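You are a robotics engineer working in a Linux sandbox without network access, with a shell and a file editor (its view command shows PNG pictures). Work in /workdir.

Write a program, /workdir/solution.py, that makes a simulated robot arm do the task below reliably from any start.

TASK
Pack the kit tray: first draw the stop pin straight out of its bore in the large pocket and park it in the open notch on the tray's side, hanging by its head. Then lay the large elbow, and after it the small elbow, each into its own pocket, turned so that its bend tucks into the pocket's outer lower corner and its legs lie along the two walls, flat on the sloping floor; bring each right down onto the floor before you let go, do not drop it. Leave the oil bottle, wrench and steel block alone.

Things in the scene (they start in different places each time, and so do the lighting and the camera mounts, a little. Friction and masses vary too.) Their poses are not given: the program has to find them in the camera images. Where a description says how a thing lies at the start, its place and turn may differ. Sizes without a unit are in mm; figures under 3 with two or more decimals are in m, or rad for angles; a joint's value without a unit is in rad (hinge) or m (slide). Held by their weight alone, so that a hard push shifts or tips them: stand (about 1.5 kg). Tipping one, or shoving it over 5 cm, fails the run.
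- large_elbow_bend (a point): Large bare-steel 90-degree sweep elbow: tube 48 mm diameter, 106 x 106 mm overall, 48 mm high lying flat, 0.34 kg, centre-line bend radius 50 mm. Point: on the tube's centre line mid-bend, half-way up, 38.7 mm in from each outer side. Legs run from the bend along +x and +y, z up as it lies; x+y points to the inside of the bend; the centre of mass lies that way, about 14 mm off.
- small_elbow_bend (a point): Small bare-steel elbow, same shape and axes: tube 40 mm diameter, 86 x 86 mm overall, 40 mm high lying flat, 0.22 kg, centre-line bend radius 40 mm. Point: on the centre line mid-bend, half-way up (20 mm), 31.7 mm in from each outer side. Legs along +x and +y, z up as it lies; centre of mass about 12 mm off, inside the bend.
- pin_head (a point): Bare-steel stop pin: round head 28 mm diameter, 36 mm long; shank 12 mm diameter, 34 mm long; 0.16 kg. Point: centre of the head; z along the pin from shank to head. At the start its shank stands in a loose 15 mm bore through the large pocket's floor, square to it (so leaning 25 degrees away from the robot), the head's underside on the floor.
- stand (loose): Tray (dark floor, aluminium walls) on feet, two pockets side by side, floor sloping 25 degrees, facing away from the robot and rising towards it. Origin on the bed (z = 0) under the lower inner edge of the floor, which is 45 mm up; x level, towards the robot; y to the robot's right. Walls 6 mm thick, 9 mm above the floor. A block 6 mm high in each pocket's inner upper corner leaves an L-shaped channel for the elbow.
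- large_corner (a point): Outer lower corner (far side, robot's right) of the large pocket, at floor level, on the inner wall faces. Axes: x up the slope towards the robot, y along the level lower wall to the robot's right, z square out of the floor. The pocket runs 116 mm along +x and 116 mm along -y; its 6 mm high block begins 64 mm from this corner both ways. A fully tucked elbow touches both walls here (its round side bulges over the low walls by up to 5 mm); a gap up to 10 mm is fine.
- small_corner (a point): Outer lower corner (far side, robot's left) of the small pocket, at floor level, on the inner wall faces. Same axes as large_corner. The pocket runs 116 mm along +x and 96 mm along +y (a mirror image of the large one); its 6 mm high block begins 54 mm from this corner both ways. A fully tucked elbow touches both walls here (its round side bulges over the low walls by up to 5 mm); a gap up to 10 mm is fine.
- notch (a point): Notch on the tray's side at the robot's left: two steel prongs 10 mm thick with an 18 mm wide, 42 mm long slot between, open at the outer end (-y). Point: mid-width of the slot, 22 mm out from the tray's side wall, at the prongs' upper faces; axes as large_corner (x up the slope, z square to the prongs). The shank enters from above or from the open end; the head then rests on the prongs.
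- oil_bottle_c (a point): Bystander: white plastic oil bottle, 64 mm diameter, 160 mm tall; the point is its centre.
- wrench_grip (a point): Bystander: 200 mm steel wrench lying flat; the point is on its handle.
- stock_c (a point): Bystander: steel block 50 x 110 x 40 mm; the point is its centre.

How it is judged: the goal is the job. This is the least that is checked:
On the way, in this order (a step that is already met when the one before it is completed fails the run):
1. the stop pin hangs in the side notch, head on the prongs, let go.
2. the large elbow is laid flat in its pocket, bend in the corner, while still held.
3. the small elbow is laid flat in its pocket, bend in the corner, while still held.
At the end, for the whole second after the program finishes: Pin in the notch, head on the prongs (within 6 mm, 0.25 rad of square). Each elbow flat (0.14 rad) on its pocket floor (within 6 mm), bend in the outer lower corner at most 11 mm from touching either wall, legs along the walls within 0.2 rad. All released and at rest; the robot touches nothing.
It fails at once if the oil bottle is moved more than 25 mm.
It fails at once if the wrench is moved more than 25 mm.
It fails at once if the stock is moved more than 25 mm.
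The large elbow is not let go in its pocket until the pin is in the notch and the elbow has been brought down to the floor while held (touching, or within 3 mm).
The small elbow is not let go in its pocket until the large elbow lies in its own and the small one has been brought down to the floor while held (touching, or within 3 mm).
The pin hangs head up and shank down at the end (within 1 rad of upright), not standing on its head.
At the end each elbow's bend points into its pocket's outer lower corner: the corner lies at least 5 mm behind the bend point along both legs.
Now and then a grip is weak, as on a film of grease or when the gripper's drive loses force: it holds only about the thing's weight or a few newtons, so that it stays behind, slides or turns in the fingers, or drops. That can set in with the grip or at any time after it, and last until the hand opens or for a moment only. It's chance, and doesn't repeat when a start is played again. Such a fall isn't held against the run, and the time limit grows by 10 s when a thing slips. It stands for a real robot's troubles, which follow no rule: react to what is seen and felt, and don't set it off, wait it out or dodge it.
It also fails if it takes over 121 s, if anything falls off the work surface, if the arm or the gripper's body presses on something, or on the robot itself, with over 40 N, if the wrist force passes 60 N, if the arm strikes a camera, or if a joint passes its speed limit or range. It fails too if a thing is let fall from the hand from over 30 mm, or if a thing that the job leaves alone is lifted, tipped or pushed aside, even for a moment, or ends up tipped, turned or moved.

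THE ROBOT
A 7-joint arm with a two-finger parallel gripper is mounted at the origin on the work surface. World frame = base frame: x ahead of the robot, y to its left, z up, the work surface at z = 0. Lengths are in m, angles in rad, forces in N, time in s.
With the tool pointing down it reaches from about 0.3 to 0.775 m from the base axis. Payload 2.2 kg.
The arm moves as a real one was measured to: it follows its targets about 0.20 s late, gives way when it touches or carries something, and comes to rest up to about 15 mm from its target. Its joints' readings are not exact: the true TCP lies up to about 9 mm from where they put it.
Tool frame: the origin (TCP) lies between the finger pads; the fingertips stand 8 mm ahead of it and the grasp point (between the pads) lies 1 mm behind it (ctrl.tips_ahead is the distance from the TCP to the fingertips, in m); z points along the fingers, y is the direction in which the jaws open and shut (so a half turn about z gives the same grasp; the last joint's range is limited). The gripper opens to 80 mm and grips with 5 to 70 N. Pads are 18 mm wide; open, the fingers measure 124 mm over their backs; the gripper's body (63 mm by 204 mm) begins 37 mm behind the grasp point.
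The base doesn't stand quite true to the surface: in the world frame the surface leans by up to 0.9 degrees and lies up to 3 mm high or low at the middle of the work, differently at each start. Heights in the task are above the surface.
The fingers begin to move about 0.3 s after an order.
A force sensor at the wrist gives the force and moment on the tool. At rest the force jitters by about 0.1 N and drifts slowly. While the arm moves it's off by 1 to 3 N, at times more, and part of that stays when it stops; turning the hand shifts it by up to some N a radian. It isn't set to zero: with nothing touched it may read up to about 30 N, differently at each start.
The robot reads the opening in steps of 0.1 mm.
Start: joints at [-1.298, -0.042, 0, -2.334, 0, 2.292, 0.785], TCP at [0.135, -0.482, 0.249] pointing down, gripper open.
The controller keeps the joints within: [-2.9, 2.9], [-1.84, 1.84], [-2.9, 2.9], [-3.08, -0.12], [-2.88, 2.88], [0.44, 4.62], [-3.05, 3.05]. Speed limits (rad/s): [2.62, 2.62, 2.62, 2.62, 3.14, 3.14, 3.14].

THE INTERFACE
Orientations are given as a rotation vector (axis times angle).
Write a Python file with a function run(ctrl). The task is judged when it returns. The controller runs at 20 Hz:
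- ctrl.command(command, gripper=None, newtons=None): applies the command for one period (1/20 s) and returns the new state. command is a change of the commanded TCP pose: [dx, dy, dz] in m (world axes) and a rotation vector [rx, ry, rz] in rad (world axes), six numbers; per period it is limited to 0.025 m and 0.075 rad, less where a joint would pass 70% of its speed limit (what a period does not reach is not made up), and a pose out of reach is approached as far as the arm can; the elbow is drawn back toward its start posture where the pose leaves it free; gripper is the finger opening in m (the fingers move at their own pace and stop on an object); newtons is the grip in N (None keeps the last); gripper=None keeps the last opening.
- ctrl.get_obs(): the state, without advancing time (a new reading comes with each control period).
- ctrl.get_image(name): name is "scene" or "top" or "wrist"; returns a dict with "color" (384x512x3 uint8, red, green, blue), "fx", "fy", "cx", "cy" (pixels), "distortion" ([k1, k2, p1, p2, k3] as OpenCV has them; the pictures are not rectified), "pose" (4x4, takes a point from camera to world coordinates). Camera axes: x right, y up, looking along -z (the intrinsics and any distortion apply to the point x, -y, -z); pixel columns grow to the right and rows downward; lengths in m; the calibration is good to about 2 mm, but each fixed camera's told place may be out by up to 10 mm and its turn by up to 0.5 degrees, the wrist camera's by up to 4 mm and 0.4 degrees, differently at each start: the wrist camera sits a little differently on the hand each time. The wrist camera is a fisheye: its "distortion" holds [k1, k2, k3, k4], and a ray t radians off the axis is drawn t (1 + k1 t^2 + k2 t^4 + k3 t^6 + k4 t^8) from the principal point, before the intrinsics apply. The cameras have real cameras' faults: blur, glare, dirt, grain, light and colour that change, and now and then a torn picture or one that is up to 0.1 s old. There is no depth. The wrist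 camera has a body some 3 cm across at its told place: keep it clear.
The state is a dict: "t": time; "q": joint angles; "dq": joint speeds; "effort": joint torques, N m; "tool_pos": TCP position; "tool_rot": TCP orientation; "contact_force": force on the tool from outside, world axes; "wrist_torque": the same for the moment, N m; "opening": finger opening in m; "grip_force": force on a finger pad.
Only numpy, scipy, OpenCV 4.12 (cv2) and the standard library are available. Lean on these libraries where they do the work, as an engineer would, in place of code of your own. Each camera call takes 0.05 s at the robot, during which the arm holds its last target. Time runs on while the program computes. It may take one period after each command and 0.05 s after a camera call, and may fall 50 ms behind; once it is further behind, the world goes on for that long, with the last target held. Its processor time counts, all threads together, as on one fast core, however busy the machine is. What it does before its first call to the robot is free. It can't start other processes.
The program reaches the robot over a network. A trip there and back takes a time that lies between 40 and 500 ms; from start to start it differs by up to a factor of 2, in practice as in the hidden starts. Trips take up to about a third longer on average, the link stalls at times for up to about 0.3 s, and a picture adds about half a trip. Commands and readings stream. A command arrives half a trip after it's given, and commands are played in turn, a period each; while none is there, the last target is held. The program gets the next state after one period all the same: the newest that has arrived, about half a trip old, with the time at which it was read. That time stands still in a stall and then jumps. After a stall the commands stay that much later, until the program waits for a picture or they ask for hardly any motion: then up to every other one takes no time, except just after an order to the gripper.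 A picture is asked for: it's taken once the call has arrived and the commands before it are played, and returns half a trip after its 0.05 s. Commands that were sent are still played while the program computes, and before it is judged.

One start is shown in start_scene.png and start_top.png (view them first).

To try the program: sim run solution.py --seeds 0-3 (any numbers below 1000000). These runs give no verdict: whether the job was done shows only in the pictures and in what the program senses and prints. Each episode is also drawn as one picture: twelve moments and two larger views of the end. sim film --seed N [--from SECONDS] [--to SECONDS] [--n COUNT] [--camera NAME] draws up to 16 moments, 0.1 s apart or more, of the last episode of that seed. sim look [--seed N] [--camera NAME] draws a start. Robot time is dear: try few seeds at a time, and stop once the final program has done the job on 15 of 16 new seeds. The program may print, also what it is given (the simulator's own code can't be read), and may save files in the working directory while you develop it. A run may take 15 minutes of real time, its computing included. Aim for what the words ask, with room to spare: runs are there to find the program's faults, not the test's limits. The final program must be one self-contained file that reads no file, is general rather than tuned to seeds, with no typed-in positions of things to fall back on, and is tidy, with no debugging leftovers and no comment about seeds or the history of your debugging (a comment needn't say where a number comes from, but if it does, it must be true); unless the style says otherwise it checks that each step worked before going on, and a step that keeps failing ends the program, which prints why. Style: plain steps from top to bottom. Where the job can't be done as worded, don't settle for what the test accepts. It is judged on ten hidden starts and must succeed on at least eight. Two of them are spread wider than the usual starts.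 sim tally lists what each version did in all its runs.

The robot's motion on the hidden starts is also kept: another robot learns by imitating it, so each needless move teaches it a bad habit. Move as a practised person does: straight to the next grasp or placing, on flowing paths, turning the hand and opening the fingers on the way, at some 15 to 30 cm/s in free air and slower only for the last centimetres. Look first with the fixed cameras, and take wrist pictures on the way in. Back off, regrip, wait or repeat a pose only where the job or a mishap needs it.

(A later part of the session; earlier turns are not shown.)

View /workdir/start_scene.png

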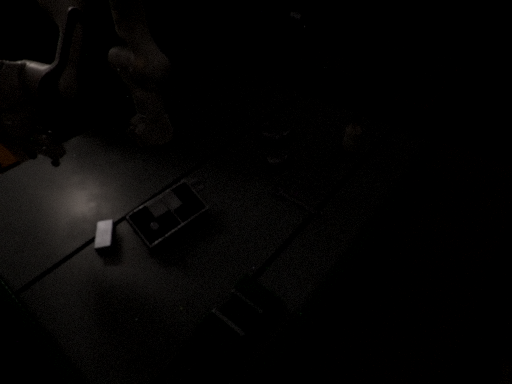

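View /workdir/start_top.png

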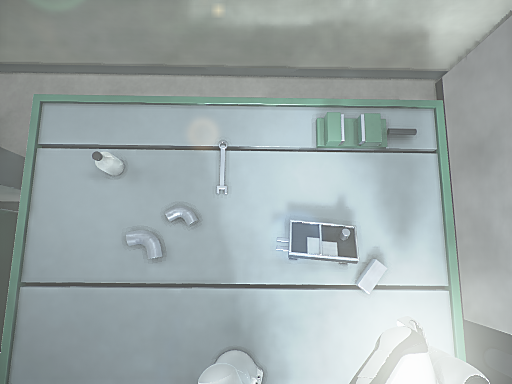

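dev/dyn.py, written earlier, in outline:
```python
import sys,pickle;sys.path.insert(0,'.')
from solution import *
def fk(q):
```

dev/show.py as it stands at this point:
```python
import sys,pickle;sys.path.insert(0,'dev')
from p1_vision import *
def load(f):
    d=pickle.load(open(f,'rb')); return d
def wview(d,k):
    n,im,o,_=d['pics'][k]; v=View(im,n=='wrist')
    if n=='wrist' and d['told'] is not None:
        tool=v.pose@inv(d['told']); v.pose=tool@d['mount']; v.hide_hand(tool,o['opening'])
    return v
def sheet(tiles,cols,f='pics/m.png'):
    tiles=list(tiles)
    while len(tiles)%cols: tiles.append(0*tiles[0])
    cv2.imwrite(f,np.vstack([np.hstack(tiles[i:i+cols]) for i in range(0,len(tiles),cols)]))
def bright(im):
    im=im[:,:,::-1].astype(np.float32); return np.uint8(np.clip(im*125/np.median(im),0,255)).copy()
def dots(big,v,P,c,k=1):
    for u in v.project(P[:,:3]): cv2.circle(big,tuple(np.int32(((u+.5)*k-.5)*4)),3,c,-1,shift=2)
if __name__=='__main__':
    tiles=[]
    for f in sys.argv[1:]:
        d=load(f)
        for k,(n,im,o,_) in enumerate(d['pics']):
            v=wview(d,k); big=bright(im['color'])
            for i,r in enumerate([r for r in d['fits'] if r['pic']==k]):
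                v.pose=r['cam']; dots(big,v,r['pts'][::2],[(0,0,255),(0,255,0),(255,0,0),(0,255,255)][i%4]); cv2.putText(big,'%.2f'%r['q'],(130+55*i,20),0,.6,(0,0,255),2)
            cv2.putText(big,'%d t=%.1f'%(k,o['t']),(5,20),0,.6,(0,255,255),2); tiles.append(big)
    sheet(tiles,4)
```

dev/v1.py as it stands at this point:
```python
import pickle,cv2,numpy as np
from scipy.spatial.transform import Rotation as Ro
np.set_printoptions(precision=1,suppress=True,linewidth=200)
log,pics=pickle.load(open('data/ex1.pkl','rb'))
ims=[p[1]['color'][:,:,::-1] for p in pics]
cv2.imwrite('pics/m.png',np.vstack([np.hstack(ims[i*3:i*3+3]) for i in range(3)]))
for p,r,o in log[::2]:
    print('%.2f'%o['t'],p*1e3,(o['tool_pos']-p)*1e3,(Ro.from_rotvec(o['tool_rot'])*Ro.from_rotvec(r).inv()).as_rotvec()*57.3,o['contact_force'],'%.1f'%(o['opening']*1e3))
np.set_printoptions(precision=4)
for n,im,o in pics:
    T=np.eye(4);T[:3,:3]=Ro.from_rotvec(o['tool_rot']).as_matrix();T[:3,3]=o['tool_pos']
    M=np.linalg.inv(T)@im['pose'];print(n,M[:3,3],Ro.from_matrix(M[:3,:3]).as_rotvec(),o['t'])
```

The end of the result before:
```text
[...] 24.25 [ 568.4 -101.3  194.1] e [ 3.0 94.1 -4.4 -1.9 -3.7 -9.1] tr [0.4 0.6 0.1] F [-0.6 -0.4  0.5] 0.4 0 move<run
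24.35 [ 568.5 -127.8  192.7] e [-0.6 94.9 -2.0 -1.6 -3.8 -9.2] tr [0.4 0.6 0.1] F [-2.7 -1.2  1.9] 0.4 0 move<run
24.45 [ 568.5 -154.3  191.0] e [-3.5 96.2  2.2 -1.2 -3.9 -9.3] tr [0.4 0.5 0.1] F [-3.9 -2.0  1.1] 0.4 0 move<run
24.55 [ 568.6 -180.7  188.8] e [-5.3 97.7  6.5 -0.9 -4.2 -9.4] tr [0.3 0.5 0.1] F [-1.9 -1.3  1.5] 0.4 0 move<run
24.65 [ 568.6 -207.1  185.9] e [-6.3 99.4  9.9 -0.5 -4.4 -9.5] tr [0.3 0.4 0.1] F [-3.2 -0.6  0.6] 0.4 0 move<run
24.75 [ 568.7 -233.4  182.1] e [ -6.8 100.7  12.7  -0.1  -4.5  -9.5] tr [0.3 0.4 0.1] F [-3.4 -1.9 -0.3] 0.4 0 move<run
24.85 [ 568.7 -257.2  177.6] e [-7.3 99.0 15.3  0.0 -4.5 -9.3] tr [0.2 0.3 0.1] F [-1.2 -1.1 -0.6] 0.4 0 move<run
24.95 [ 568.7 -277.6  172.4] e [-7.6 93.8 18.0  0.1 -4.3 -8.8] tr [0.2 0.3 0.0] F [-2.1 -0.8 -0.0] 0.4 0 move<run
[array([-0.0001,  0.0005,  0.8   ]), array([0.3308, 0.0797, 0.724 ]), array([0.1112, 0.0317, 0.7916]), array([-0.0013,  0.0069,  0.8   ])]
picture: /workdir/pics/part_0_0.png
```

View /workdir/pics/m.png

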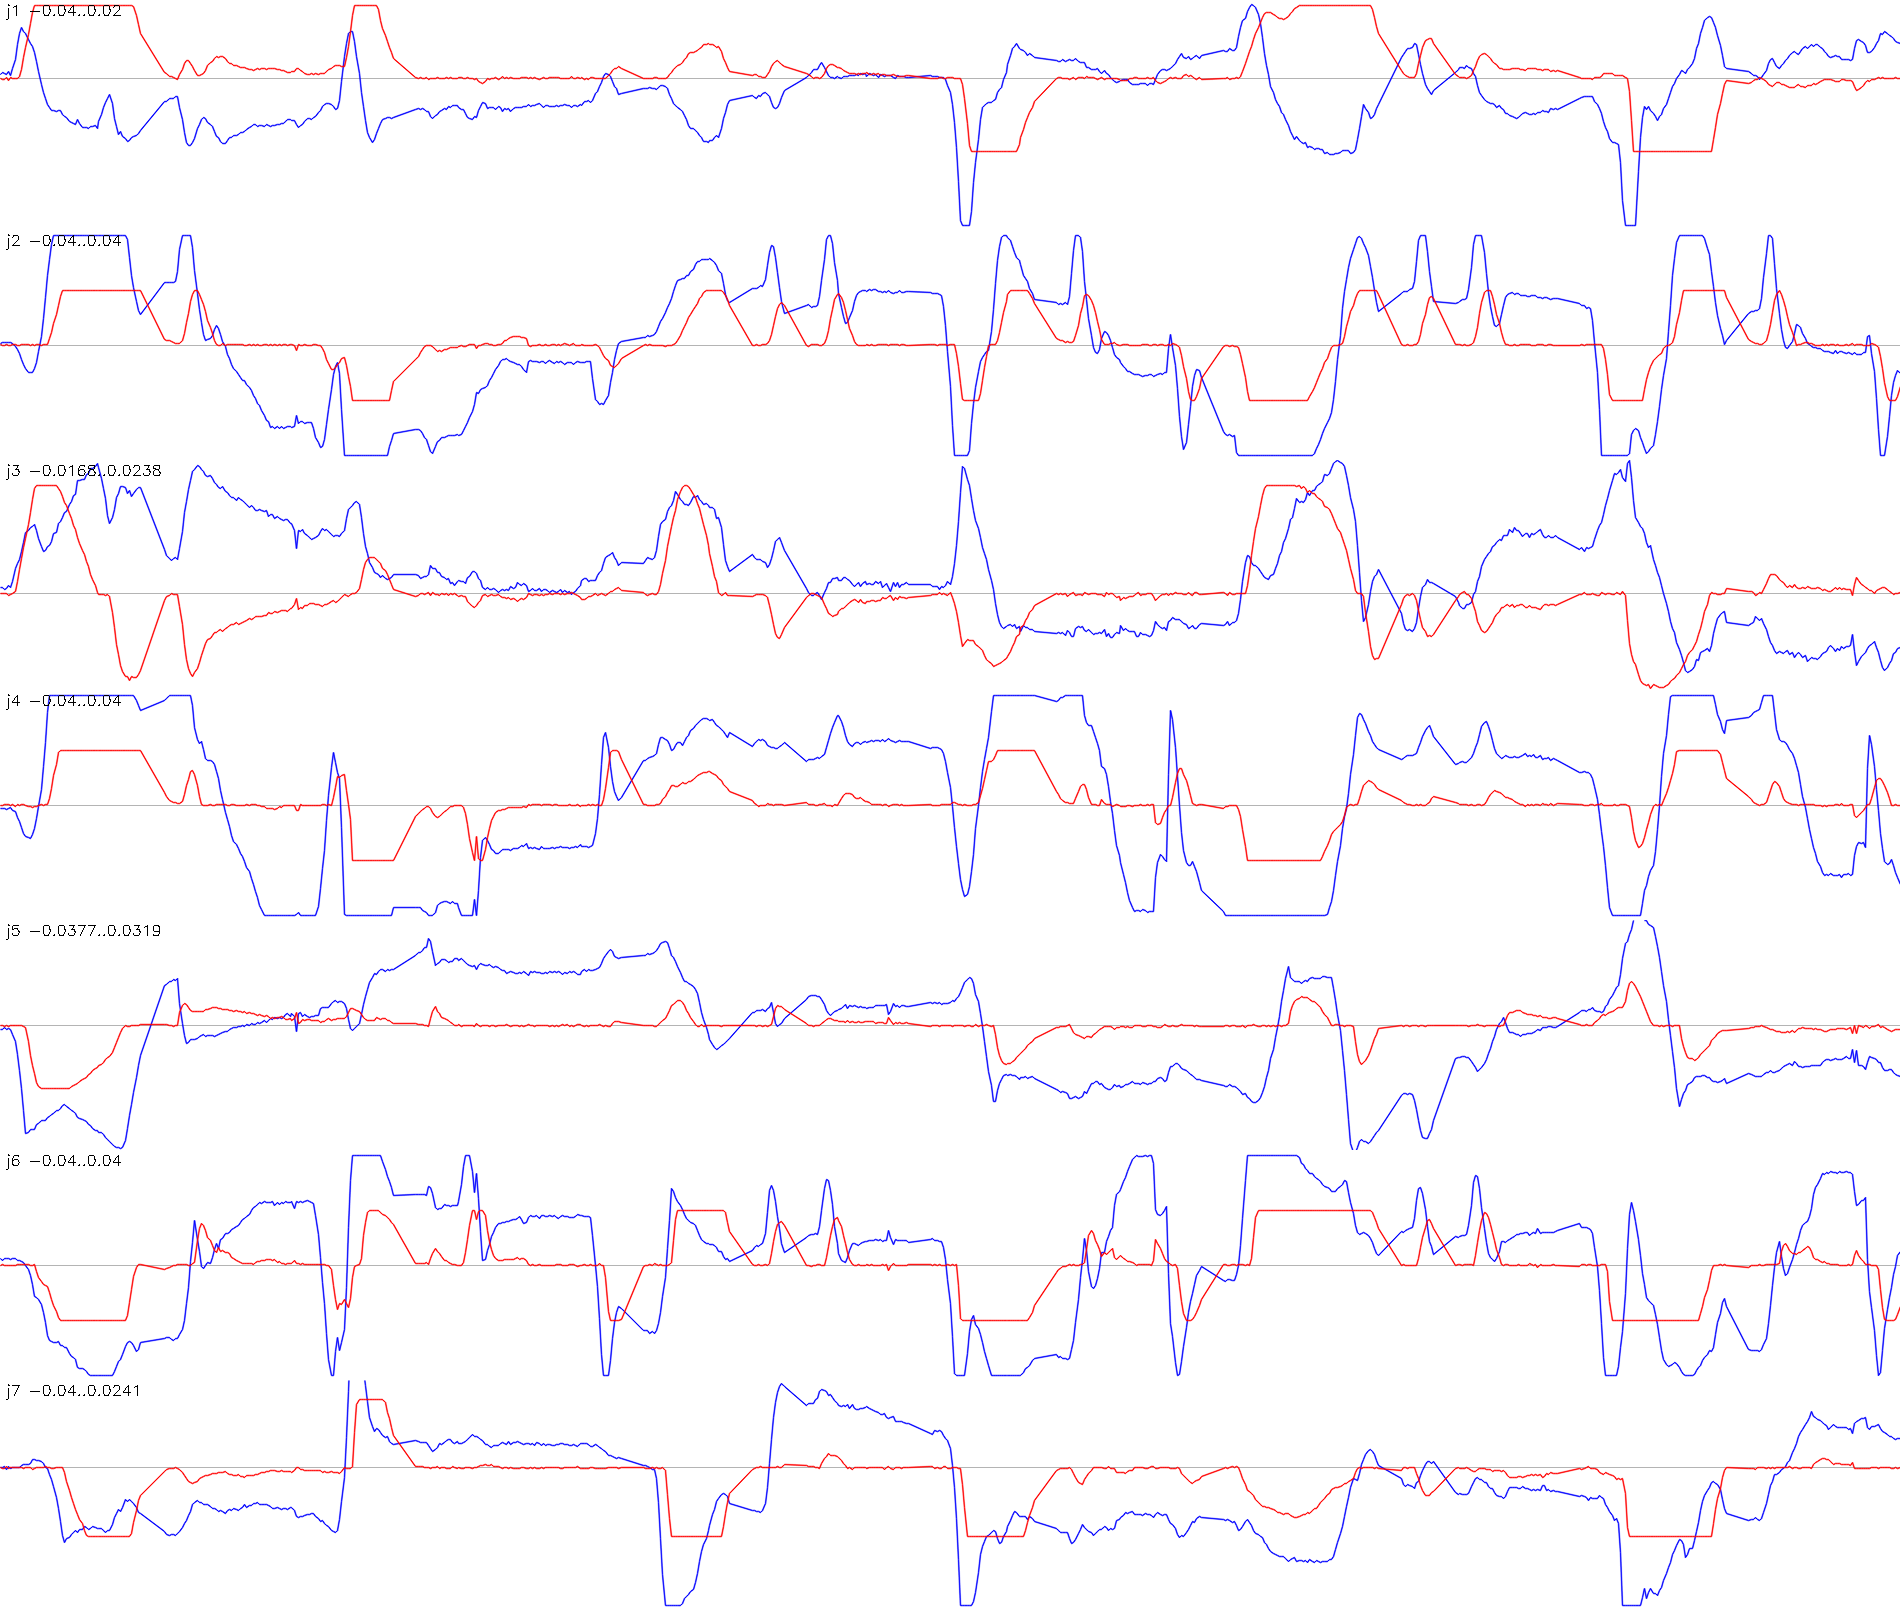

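```bash
cd /workdir; cat > dev/dyn2.py <<'E'
import sys;sys.path.insert(0,'dev')
from dyn import *
from scipy.optimize import least_squares
np.set_printoptions(precision=4,suppress=True,linewidth=200)
for f in sys.argv[1:]:
  d=pickle.load(open(f,'rb'));L=d['log']
  t=np.array([l[3]['t'] for l in L]);Q=np.array([l[3]['q'] for l in L]);V=np.array([l[3]['dq'] for l in L])
  C=np.array([l[0]+l[1] for l in L]); trip=np.median([(p[2]['t']-L[p[3]-1][3]['t']-.05)/1.5 for p in d['pics'] if p[3]]); print(f,'trip',trip)
  n=int(trip/.05+.5); E=[];G=[];ok=[]
  for k in range(len(L)):
      T,J=fk(Q[k]);T[:3,3]=L[k][3]['tool_pos'];P=pose_at(C[max(0,k-n)])
      E.append(np.linalg.pinv(J)@np.r_[P[:3,3]-T[:3,3],turn_of(P@inv(T))]); o=L[k][3]
      w={27:.16,48:.34,40:.22,41:.22}.get(int(round(o['opening']*1e3)),0)*(o['grip_force']>10); G.append(J[2]*w*9.8)
      ok.append(k>12 and t[k]-t[k-12]<.7 and 'set_down' not in L[k][4] and np.linalg.norm((C[k]-C[k-6])*METRIC)<.06)
  E,G,ok=np.array(E),np.array(G),np.array(ok); A=np.gradient(gaussian_filter1d(V,1,axis=0),.05,axis=0)
  for j in range(7):
      m=ok&(abs(V[:,j])>.015); M=np.c_[V[:,j],A[:,j],np.sign(V[:,j]),G[:,j]*(j in(1,3,5)),np.ones(len(t))][m]
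      r=least_squares(lambda x:np.r_[M@x-E[m,j],x*1e-3],np.zeros(5),loss='soft_l1',f_scale=.003); print(j+1,m.sum(),r.x,np.median(abs(r.fun)))
E
python3 dev/dyn2.py data/ra_*.pkl; sim film --seed 0 --from 22 --to 24.2 --n 12 --camera top
```

View /workdir/pics/part_0_0.png

```text
data/ra_48823.pkl trip 0.18333333333333524
1 168 [ 0.1552 -0.0038 -0.009   0.     -0.001 ] 0.004801332982474589
2 176 [ 0.2458  0.0095  0.0121  0.005  -0.0086] 0.007160019281379576
3 143 [0.1082 0.0008 0.0012 0.     0.0069] 0.005598446223393517
4 172 [ 0.2342  0.0004  0.0284  0.0097 -0.0104] 0.005849721412892847
5 138 [ 0.2197 -0.0222  0.0092  0.     -0.0053] 0.0029715057176576895
6 178 [ 0.1354  0.0063  0.0288 -0.1942 -0.0062] 0.005745796818547533
7 106 [0.1675 0.0042 0.0143 0.     0.0023] 0.0029614817915354086
data/ra_79067.pkl trip 0.27779999999999966
1 208 [ 0.1433  0.0007 -0.0084  0.     -0.0012] 0.002518175233493027
2 173 [ 0.2382  0.014   0.0104  0.0019 -0.0018] 0.004927671621657064
3 192 [ 0.1304 -0.0129 -0.0012  0.      0.009 ] 0.004488330641207005
4 163 [ 0.2434  0.0049  0.0216  0.0067 -0.0044] 0.004561991570675716
5 171 [ 0.0888 -0.0063  0.013   0.     -0.009 ] 0.0024025458014819818
6 182 [ 0.1282  0.008   0.0232 -0.3937 -0.0075] 0.0053892297024317505
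7 150 [0.1704 0.006  0.0109 0.     0.    ] 0.0027104204423314925
picture: /workdir/pics/part_1_0.png
```

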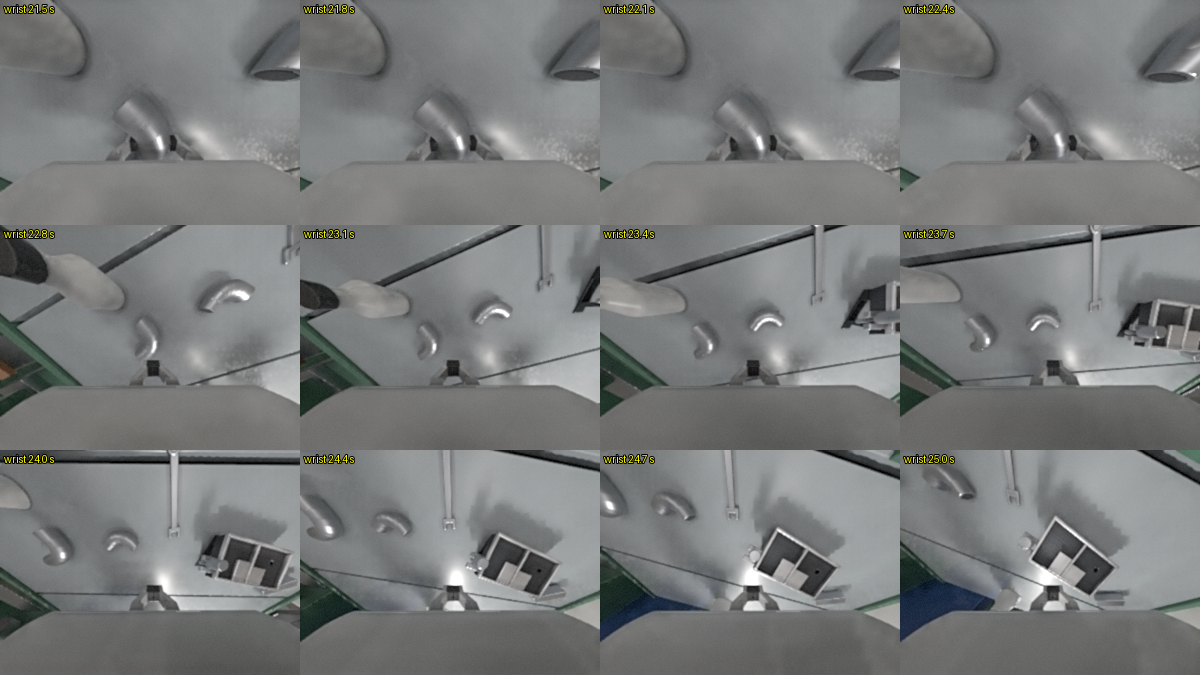

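```bash
cd /workdir; cat > dev/dyn3.py <<'E'
import sys;sys.path.insert(0,'dev')
from dyn import *
from scipy.optimize import least_squares
np.set_printoptions(precision=3,suppress=True,linewidth=200)
D=[]
for f in sys.argv[1:]:
  d=pickle.load(open(f,'rb'));L=d['log']
  t=np.array([l[3]['t'] for l in L]);Q=np.array([l[3]['q'] for l in L]);V=np.array([l[3]['dq'] for l in L])
  C=np.array([l[0]+l[1] for l in L]); trip=np.median([(p[2]['t']-L[p[3]-1][3]['t']-.05)/1.5 for p in d['pics'] if p[3]])
  A=np.gradient(gaussian_filter1d(V,.7,axis=0),.05,axis=0)
  for k in range(14,len(L)-2):
      o=L[k][3]
      if not(t[k+2]-t[k-12]<.8 and 'set_down' not in L[k][4] and np.linalg.norm((C[k]-C[k-8])*METRIC)<.07 and (abs(V[k,[1,3,5]])>.012).all()): continue
      T,J=fk(Q[k]);T[:3,3]=o['tool_pos'];P=pose_at(np.array([np.interp(k-trip/.05,np.arange(len(L)),c) for c in C.T]))
      w={27:.16,48:.34,40:.22,41:.22}.get(int(round(o['opening']*1e3)),0)*(o['grip_force']>10)
      D.append((np.r_[P[:3,3]-T[:3,3],turn_of(P@inv(T))],J,V[k],A[k],w*9.8,T[:3,2]))
E,J,V,A,W,ZT=[np.array(x) for x in zip(*D)];print(len(E))
Jf=J.copy(); Jf[:,:3]+=np.cross(J[:,3:].transpose(0,2,1),-.1034*ZT[:,None]).transpose(0,2,1)
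def res(x,kx,Jk):
    Kx=np.diag([kx]*3+[15*kx/750]*3) if kx<1 else np.diag([kx]*3+[15]*3)
    K=Jk.transpose(0,2,1)@Kx@Jk+np.diag([40,30,50,25,35,25,10.])
    tau=x[:7]*np.tanh(V/.012)+x[7:14]*V+x[14:21]*A+x[21]*J[:,2]*W[:,None]
    e=(J@np.linalg.solve(K,tau[...,None]))[...,0]+x[22]*(J@V[...,None])[...,0]+x[23]*(J@A[...,None])[...,0]
    return (e-E)*METRIC*1e3
for nm,Jk in(('tcp',J),('flange',Jf)):
 for kx in(0,200,400,750,1200):
    r=least_squares(lambda x:res(x,kx,Jk).ravel(),np.zeros(24),loss='soft_l1'); print(nm,kx,'%.0f'%r.cost,np.median(abs(res(r.x,kx,Jk)),0),r.x[:7],r.x[7:14],r.x[21:])
E
python3 dev/dyn3.py data/ra_*.pkl
```

```text
187
tcp 0 1721 [2.729 1.212 3.275 1.35  0.982 0.981] [-0.001  0.035  0.006  0.07   0.6    0.351  0.195] [-1.808  0.47  -2.383  0.558 -1.06   0.625 -0.43 ] [0.142 0.224 0.165]
tcp 200 1125 [1.134 0.964 1.734 1.063 0.754 0.996] [0.712 1.184 0.243 0.919 1.347 0.602 0.513] [2.528 3.437 8.313 2.429 3.343 1.739 0.865] [0.709 0.135 0.01 ]
tcp 400 1110 [1.29  1.014 1.664 1.056 0.913 0.833] [1.131 1.635 0.366 1.154 1.714 0.567 0.539] [-1.551  2.244 11.449  2.229 -2.083  0.961  0.397] [1.361 0.16  0.014]
tcp 750 1317 [1.517 1.494 1.505 1.137 1.418 0.736] [1.39  2.213 0.061 1.275 1.934 0.356 0.543] [-5.542  0.388 19.118  2.249 -7.492  0.797  0.025] [2.465 0.179 0.015]
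tcp 1200 1574 [1.7   1.823 1.598 1.222 1.751 0.685] [ 1.333  2.783 -0.401  1.174  1.893  0.06   0.54 ] [-6.017 -2.191 26.093  2.641 -8.239  1.579 -0.161] [3.843 0.191 0.017]
flange 0 1721 [2.729 1.212 3.275 1.35  0.982 0.981] [-0.001  0.035  0.006  0.07   0.6    0.351  0.195] [-1.808  0.47  -2.383  0.558 -1.06   0.625 -0.43 ] [0.142 0.224 0.165]
flange 200 1081 [0.871 1.22  1.676 0.975 0.694 1.003] [0.326 1.197 0.134 0.736 1.091 0.582 0.496] [3.524 3.57  6.192 2.1   3.214 1.3   0.871] [0.727 0.138 0.013]
flange 400 967 [0.699 1.178 1.716 0.841 0.514 0.914] [0.516 1.625 0.233 0.895 1.263 0.567 0.512] [1.002 3.03  7.296 2.06  0.607 0.575 0.551] [1.363 0.158 0.016]
flange 750 1018 [0.684 1.376 1.55  0.957 0.935 0.747] [0.773 2.277 0.305 1.291 1.499 0.493 0.518] [-1.461  3.12   9.207  2.05  -3.39   0.049  0.326] [2.552 0.17  0.016]
flange 1200 1236 [0.946 1.583 1.597 0.969 1.562 0.715] [0.849 3.031 0.258 1.716 1.671 0.287 0.515] [-2.439  3.813 12.464  1.524 -7.243  0.04   0.212] [4.143 0.178 0.017]
```

```bash
cd /workdir; cat > dev/plant.py <<'E'
import sys;sys.path.insert(0,'dev')
from dyn import *
MS=[4.97,.65,3.23,3.59,1.23,1.67,1.5]; COM=[(0,0,-.05),(0,-.03,0),(.03,.04,-.07),(-.05,.1,.03),(-.01,.04,-.04),(.06,-.01,-.01),(0,0,.1)]
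Q0=np.array([-1.298,-.042,0,-2.334,0,2.292,.785]); KQ=np.diag([40,30,50,25,35,25,10.]); DQ=np.diag([4,6,5,5,3,2,1.])
PRE=[frame((a,0,0),al*DEG*X) for a,d,al in DH]
def kin(q):
    T=np.eye(4);ax=[]
    for P,(a,d,al),t in zip(PRE,DH,q):
        c,s=np.cos(t),np.sin(t);T=T@P@np.array([[c,-s,0,0],[s,c,0,0],[0,0,1,d],[0,0,0,1]]);ax.append(T)
    ax=np.array(ax);z,o=ax[:,:3,2],ax[:,:3,3];T=T@frame(.2096*Z,-np.pi/4*Z)
    jac=lambda p:np.r_[np.cross(z,p-o).T,z.T]
    M=np.diag([.2,.2,.2,.2,.08,.08,.08])
    for i in range(7):
        j=jac(apply(ax[i],COM[i]))[:,:i+1];M[:i+1,:i+1]+=MS[i]*j[:3].T@j[:3]+.015*j[3:].T@j[3:]
    return T,jac(T[:3,3]),jac(T[:3,3]-.1034*T[:3,2]),M
class Plant:
    def __init__(s,trip=.2,fr=(.5,1.3,.4,.9,1.1,.55,.45),kx=400,dx=37,dq=1,ms=1,null=.05,delay=1,q=Q0):
        s.q=q.copy();s.v=0*q;s.qc=q.copy();s.T=kin(q)[0];s.n=int(round(trip/.05))+delay;s.cmd=deque([s.qc]*s.n);s.t=0;s.fr=np.array(fr);s.w=0
        s.KX=np.diag([kx]*3+[15]*3);s.DX=np.diag([dx]*3+[2]*3);s.dq,s.ms,s.null=dq,ms,null;s.prev=s.qc
    def get_obs(s):
        T=kin(s.q)[0];return dict(t=s.t,q=s.q.copy(),dq=s.v.copy(),tool_pos=T[:3,3],tool_rot=turn_of(T),opening=.08,contact_force=np.zeros(3),grip_force=0)
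    def command(s,c,gripper=None,newtons=None):
        s.T=s.T.copy();s.T[:3,3]+=c[:3];s.T[:3,:3]=frame(turn=c[3:])[:3,:3]@s.T[:3,:3];q=s.qc
        for i in range(2):
            T,J=fk(q);T[:3,3]-=.0008*T[:3,2];Jp=np.linalg.pinv(J);q=q+Jp@np.r_[s.T[:3,3]-T[:3,3],turn_of(s.T@inv(T))]+(i==0)*s.null*(np.eye(7)-Jp@J)@(Q0-q)
        s.qc=q;s.cmd.append(q);s.adv(s.cmd.popleft());return s.get_obs()
    def adv(s,qd):
        T,J,Jf,M=kin(s.q);M=M*s.ms;K=Jf.T@s.KX@Jf+KQ;D=Jf.T@s.DX@Jf+DQ*s.dq;h=.005
        for i in range(10):
            tau=K@(s.prev+(qd-s.prev)*(i+1)/10-s.q)-J[2]*s.w; v=s.v
            for it in range(4): v=np.linalg.solve(M+h*(D+np.diag(s.fr/np.maximum(abs(v),.0005))),M@s.v+h*tau)
            s.v=v;s.q=s.q+h*v
        s.prev=qd;s.t+=.05
def replay(d,N=330,**k):
    L=d['log'][:N]; trip=np.median([(p[2]['t']-d['log'][p[3]-1][3]['t']-.05)/1.5 for p in d['pics'] if p[3]])
    p=Plant(trip,**k);sent=p.T;out=[];pk={x[3]:x for x in d['pics']}
    for i,(g,tr,gr,o,w) in enumerate(L):
        if i and o['t']-L[i-1][3]['t']>.2:
            for _ in range(int((o['t']-L[i-1][3]['t'])/.05-.5)): p.cmd.append(p.qc);p.adv(p.cmd.popleft())
        P=pose_at(g+tr);p.w={27:.16,48:.34,40:.22,41:.22}.get(int(round(o['opening']*1e3)),0)*(o['grip_force']>10)*9.8
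        s=p.command(np.r_[P[:3,3]-sent[:3,3],turn_of(P@inv(sent))]);sent=P
        out.append((o['t'],(o['tool_pos']-g[:3])*1e3,(s['tool_pos']-g[:3])*1e3,o['q'][2],s['q'][2]))
    return [np.array(x) for x in zip(*out)]
if __name__=='__main__':
    S=[]
    for f in sys.argv[1:]:
        t,a,b,q,qs=replay(pickle.load(open(f,'rb')),520,delay=0)
        S+=[('xyz'[j],[np.clip(a[:,j],-15,15),np.clip(b[:,j],-15,15)]) for j in range(3)]+[('q3',[q,qs])]
    plot(S,np.arange(520.),'pics/m.png',200)
E
time python3 dev/plant.py data/ra_*.pkl
```

View /workdir/pics/m.png

```text

real	0m10.094s
user	0m8.135s
sys	0m2.534s
```

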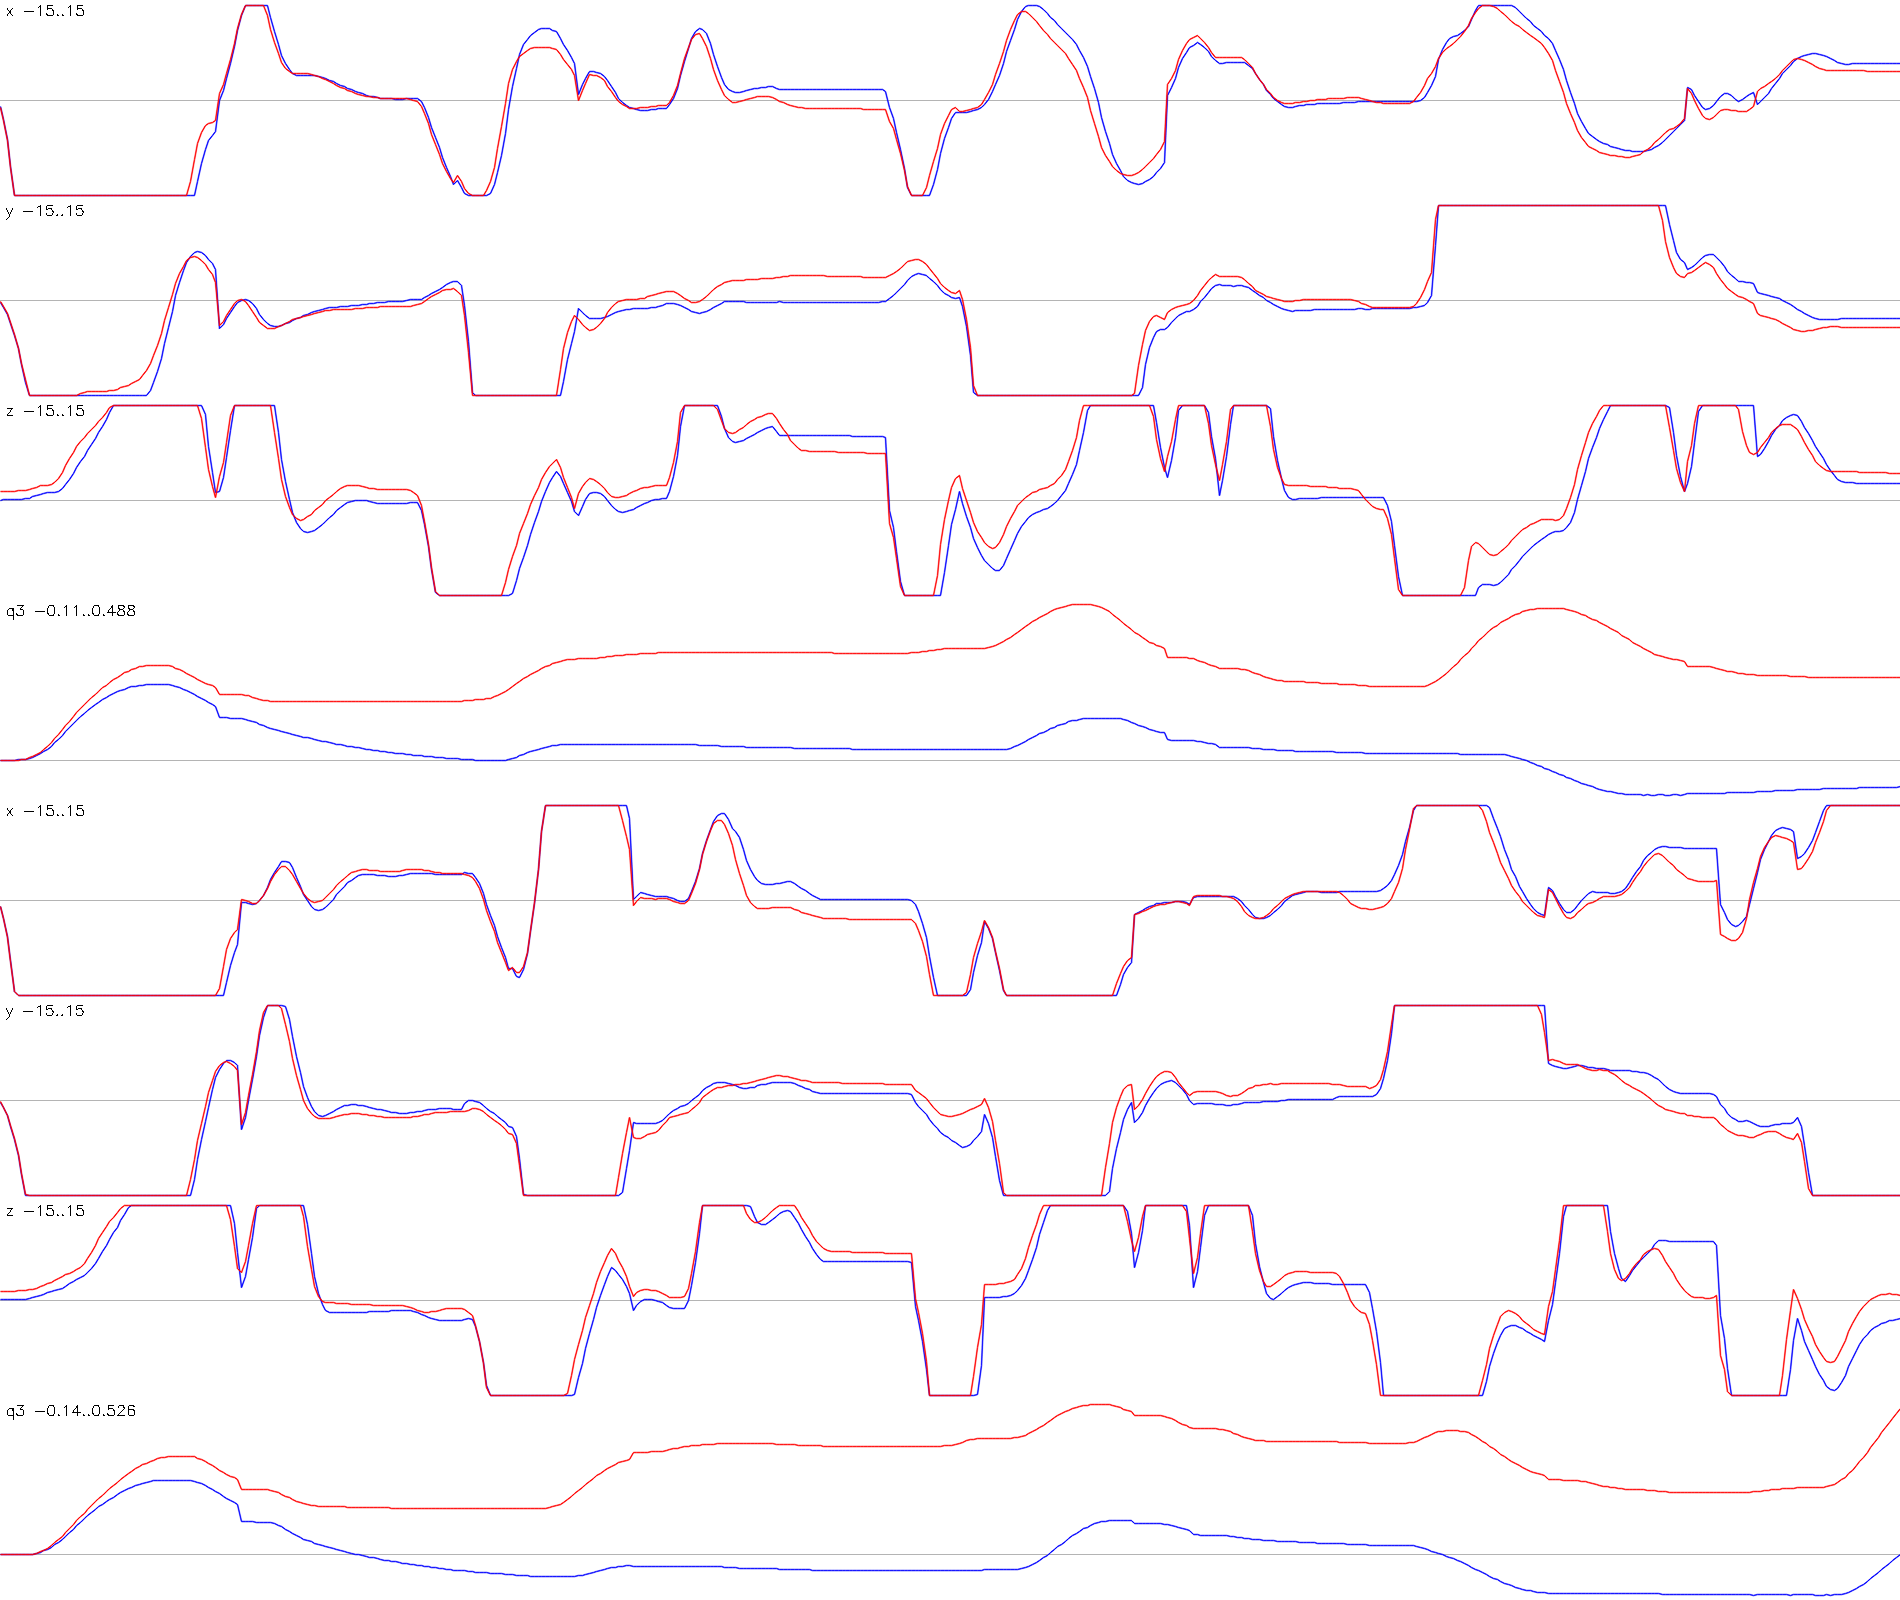

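```bash
cd /workdir; sed -i 's/s.null\*(np.eye(7)-Jp@J)@(Q0-q)/s.null*(np.eye(7)-Jp@J)@((Q0-q)*np.eye(7)[2])/; s/null=.05/null=.1/' dev/plant.py
cat > dev/tune.py <<'E'
import os;os.environ['OPENBLAS_NUM_THREADS']='1'
import sys;sys.path.insert(0,'dev')
from plant import *
from multiprocessing import Pool
FR=np.array([.5,1.3,.3,.9,1.1,.55,.45])
class A2(Arm):
    P={};load=0
    def step(s,goal,trimming=True):
        P=s.P;prev=s.goal;s.goal=goal;s.trail.append((goal,s.trim))
        goals,trims=np.array(s.trail)[-s.lag-5:].transpose(1,0,2)
        if np.linalg.norm((goals[-1]-goals[0])*METRIC)>P['gate']*len(goals)*PERIOD: s.trim=P['decay']*s.trim
        elif trimming:
            offs=s.offset_from(curve(goals,60));err=offs[np.linalg.norm(offs*METRIC,axis=1).argmin()]
            err=np.clip(err,-P['clip']/METRIC,P['clip']/METRIC)+P['sm']*(s.trim-trims[2:9].mean(0)); s.trim=np.clip(s.trim-P['ki']*err,-.02/METRIC,.02/METRIC)
        T,J,Jf,M=kin(s.state['q']);K=Jf.T@np.diag([400]*3+[15]*3)@Jf+KQ;Jp=np.linalg.pinv(J)
        G=pose_at(goal);tw=lambda a,b:np.r_[a[:3,3]-b[:3,3],turn_of(a@inv(b))]
        e=Jp@tw(G,s.tool);v=Jp@tw(G,pose_at(prev))/PERIOD
        sg=np.tanh(e/P['eps']+v/P['v0']); s.sg=getattr(s,'sg',0*sg); s.sg=s.sg+P['lp']*(sg-s.sg)
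        ff=J@np.linalg.solve(K,P['fr']*FR*s.sg+J[2]*s.load*P['ld']+P['dm']*(Jf.T@np.diag([37]*3+[2]*3)@Jf+DQ)@v)-P['dm']*.15*J@v
        t=pose_at(goal+s.trim);t[:3,3]+=ff[:3];t[:3,:3]=frame(turn=ff[3:])[:3,:3]@t[:3,:3]
        s.state=s.ctrl.command(tw(t,s.sent));s.sent=t;s.rec.append(s.tool)
    def pause(s,trip):
        n=int((1.5*trip+.15)/.05)
        for _ in range(n): s.ctrl.cmd.append(s.ctrl.qc);s.ctrl.adv(s.ctrl.cmd.popleft())
        s.state=s.ctrl.get_obs();s.trail.extend([(s.goal,s.trim)]*n)
def trial(a):
    P,seed=a;r=np.random.default_rng(seed);trip=r.uniform(.15,.4);p=Plant(trip,fr=np.array((.5,1.3,.4,.9,1.1,.55,.45))*r.uniform(.85,1.15,7),delay=0)
    A=A2(p);A.P=P;A.rec=[];A.lag=int(round((trip+.22)/.05));out=[]
    while 1:
        g=frame((r.uniform(.4,.68),r.uniform(.05,.4),.025),r.uniform(-3,3)*Z)@POINT_DOWN
        pl=frame((r.uniform(.47,.62),r.uniform(-.35,0),.08),r.uniform(-.25,.25)*Z)@frame(turn=SLOPE*Y)@frame(turn=r.choice([-3,-1,0,1,3])*np.pi/4*Z)@POINT_DOWN
        if reachable(shifted(g,.07*Z)) and reachable(shifted(pl,.045*Z)):break
    A.move([shifted(g,.07*Z)]);A.wait(.25);A.pause(trip);g=shifted(g,r.normal(0,.004,3))
    A.move([shifted(g,.03*Z),g],NEAR_SPEED);A.wait(.9);e=(A.tool[:3,3]-g[:3,3])*1e3;out+=[np.linalg.norm(e[:2]),abs(e[2])];A.wait(.5);out.append(np.linalg.norm(A.tool[:3,3]-g[:3,3])*1e3)
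    A.load=r.choice([1.6,2.2,3.3]);p.w=A.load*r.uniform(.8,1.2);up=-pl[:3,2]
    A.move([shifted(g,.12*Z),shifted(pl,.06*Z),shifted(pl,.045*Z)]);A.wait(.25);A.pause(trip);pl=shifted(pl,r.normal(0,.002,3));n=len(A.rec)
    A.move([shifted(pl,.025*up),shifted(pl,.008*up)],P['ns'],P['ts']);A.move([shifted(pl,-.02*up)],P['ts']);A.wait(.5)
    R=np.array([inv(pl)@T for T in A.rec[n:]]);k=np.argmax(R[:,2,3]>0);k2=np.argmax(R[:,2,3]>-.009)
    return out+[np.linalg.norm(R[k2,:2,3])*1e3,np.linalg.norm(R[k,:2,3])*1e3,np.linalg.norm(turn_of(R[k]))*57.3,k*.05]
base=dict(gate=.12,decay=.95,clip=1,sm=1,ki=.16,eps=.01,v0=1e9,lp=1,fr=0,ld=0,dm=0,ns=.12,ts=.018)
if __name__=='__main__':
  np.set_printoptions(precision=1,suppress=True,floatmode='fixed')
  with Pool(4) as pool:
    for v in eval(sys.argv[1]):
        R=np.array(pool.map(trial,[({**base,**v},s) for s in range(24)]));print(R.mean(0),np.percentile(R,92,axis=0),v,flush=True)
E
time python3 dev/tune.py "[{},dict(ld=1),dict(ld=1,fr=.9,ki=0),dict(ld=1,fr=.9,ki=.06),dict(ld=1,fr=.9,ki=.06,dm=1),dict(ld=1,fr=.9,ki=.06,dm=1,v0=.02),dict(ld=1,fr=.9,ki=.06,dm=1,eps=.004),dict(ld=1,fr=.9,ki=.12,dm=1,eps=.004,v0=.02,clip=.003),dict(ld=1,fr=.9,ki=.12,eps=.004,clip=.003,lp=.4),dict(ld=1,fr=.7,ki=.12,eps=.004,clip=.003,lp=.4)]"
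```

```text
[2.3 0.7 3.0 3.4 4.0 0.3 1.6] [2.8 1.1 3.4 4.6 4.8 0.6 1.7] {}
[2.3 0.7 3.0 3.8 3.6 0.3 1.7] [2.8 1.1 3.4 4.7 4.4 0.6 1.8] {'ld': 1}
[0.6 1.5 1.8 1.9 1.1 0.4 1.5] [1.5 2.1 2.3 3.2 1.8 0.6 1.6] {'ld': 1, 'fr': 0.9, 'ki': 0}
[1.2 1.4 1.8 1.7 1.3 0.3 1.5] [1.7 1.9 2.2 2.9 2.3 0.4 1.6] {'ld': 1, 'fr': 0.9, 'ki': 0.06}
[0.7 1.4 1.5 1.7 1.1 0.3 1.5] [1.2 2.0 1.9 2.7 1.9 0.5 1.6] {'ld': 1, 'fr': 0.9, 'ki': 0.06, 'dm': 1}
[0.8 1.6 1.4 1.1 0.9 0.4 1.5] [1.4 2.1 2.0 1.9 1.6 0.6 1.6] {'ld': 1, 'fr': 0.9, 'ki': 0.06, 'dm': 1, 'v0': 0.02}
[1.1 0.9 1.5 1.9 1.3 0.3 1.5] [1.7 1.5 2.0 3.5 2.1 0.6 1.6] {'ld': 1, 'fr': 0.9, 'ki': 0.06, 'dm': 1, 'eps': 0.004}
[1.4 0.8 1.6 1.2 1.4 0.4 1.5] [2.2 1.4 1.9 2.4 2.4 0.6 1.6] {'ld': 1, 'fr': 0.9, 'ki': 0.12, 'dm': 1, 'eps': 0.004, 'v0': 0.02, 'clip': 0.003}
[2.2 1.1 1.8 2.0 2.1 0.5 1.5] [2.7 1.8 2.5 3.6 3.1 0.9 1.6] {'ld': 1, 'fr': 0.9, 'ki': 0.12, 'eps': 0.004, 'clip': 0.003, 'lp': 0.4}
[2.0 1.0 2.3 1.7 1.7 0.3 1.5] [2.3 1.5 2.7 3.0 2.6 0.6 1.7] {'ld': 1, 'fr': 0.7, 'ki': 0.12, 'eps': 0.004, 'clip': 0.003, 'lp': 0.4}

real	2m28.220s
user	8m35.432s
sys	0m9.997s
```

```bash
cd /workdir; cat > dev/t7.py <<'E'
import sys;sys.path.insert(0,'dev')
from show import *
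np.set_printoptions(precision=1,suppress=True,linewidth=200); tiles=[]
def rel(a,b): D=inv(a)@b; return D[:3,3]*1e3,turn_of(D)/DEG
for f in sys.argv[1:]:
    d=load(f)
    for k,n in d['notes']:
        e=LARGE if 'large' in n['elbow'] else SMALL; print(f,e.name)
        for j in range(-1,4):
            v=wview(d,k+j); tool=v.tool; big=bright(d['pics'][k+j][1]['color'])
            if j<=1: g=n['lying']; fr=slides(6*MM*X,6*MM*Y,8*MM*Z)+turns(0*X,6*DEG*Z)
            elif j==2: g=tool@inv(n['hold']); H=n['hold'][:3,:3]; fr=slides(8*MM*Z,2*MM*H[:,1])+turns(0*X,15*DEG*H[:,1],8*DEG*H[:,0])+turns(e.centre,10*DEG*Z)
            else:
                T=[r for r in d['fits'] if r['pic']==k+2][0]['pose']; g=T@e.seat(.004); v2=wview(d,k+j); v2.hide_solid(placed(e.solid,g)); T2,q=fit(v2,lambda e:TRAY_OUTLINE,T,slides(*4*MM*np.eye(3))+turns(TRAY_MIDDLE,*1.5*DEG*np.eye(3))); print('   tray',rel(T,T2),q); g=T2@e.seat(.004)
                fr=slides(8*MM*X,8*MM*Y,3*MM*Z)+turns(0*X,10*DEG*Z)
            P,q=fit(v,e.outline,g,fr,3); print('  ',j,*rel(g,P),'%.2f'%q)
            dots(big,v,apply(P,e.outline(apply(inv(P),v.pose[:3,3]))[::2,:3]),(0,0,255)); tiles.append(big[60:,70:450])
sheet(tiles,5)
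E
python3 dev/t7.py data/ra_*.pkl
```

View /workdir/pics/m.png

```text
data/ra_48823.pkl large elbow
   -1 [ 0.  -0.   0.3] [ 0.   0.  -0.1] 0.81
   0 [-0.1  0.3  3.2] [ 0.   0.  -0.7] 0.86
   1 [-2.2 -1.3 -2. ] [0.  0.  0.3] 0.88
   2 [-1.5 -1.2 -3.2] [-0.4 -3.2 -0.2] 0.72
   tray (array([-0.2, -0.1, -0.6]), array([ 0.4, -0.5,  0. ])) 0.9355627954359063
   3 [-9.  -9.9 -2.9] [0.  0.  5.3] 0.62
data/ra_48823.pkl small elbow
   -1 [0.  0.  0.1] [ 0.  0. -0.] 0.89
   0 [ 1.2 -0.2  1. ] [ 0.   0.  -0.1] 0.86
   1 [ 0.3 -3.7 -1.5] [0.  0.  4.8] 0.80
   2 [ 1.3 -2.4 -1.6] [-4.1  2.6  3.8] 0.93
   tray (array([-0.3,  0.5,  0.9]), array([-0.2, -0.6, -0.1])) 0.8618390185527015
   3 [-4.4 -2.1  1.1] [-0.   0.  -1.5] 0.81
data/ra_79067.pkl large elbow
   -1 [-0.  0. -0.] [ 0.  0. -0.] 0.86
   0 [ 0.2  0.6 -0.3] [0.  0.  0.2] 0.88
   1 [-1.5 -0.4 -0.3] [ 0.   0.  -2.2] 0.88
   2 [-1.9  0.5 -2. ] [-0.2  0.6 -2. ] 0.95
   tray (array([0.2, 0.1, 1. ]), array([ 0.6, -0.2, -0.1])) 0.9867329129679612
   3 [-2.7 -5.   0.2] [0.  0.  1.2] 0.90
data/ra_79067.pkl small elbow
   -1 [ 0.2 -0.2  0.2] [0.  0.  0.1] 0.83
   0 [  0.3   5.9 -11.4] [ 0.   0.  -0.6] 0.66
   1 [ 0.   5.9 -9.3] [0.  0.  6.1] 0.62
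   2 [ 3.9 -4.7 -5.9] [10.1 12.6  8.7] 0.70
   tray (array([-0.1,  0.5, -0.1]), array([-0.2,  0.2, -0.1])) 0.888223461724028
   3 [-6.5  0.1  0.5] [-0.   0.  -4.2] 0.83
```

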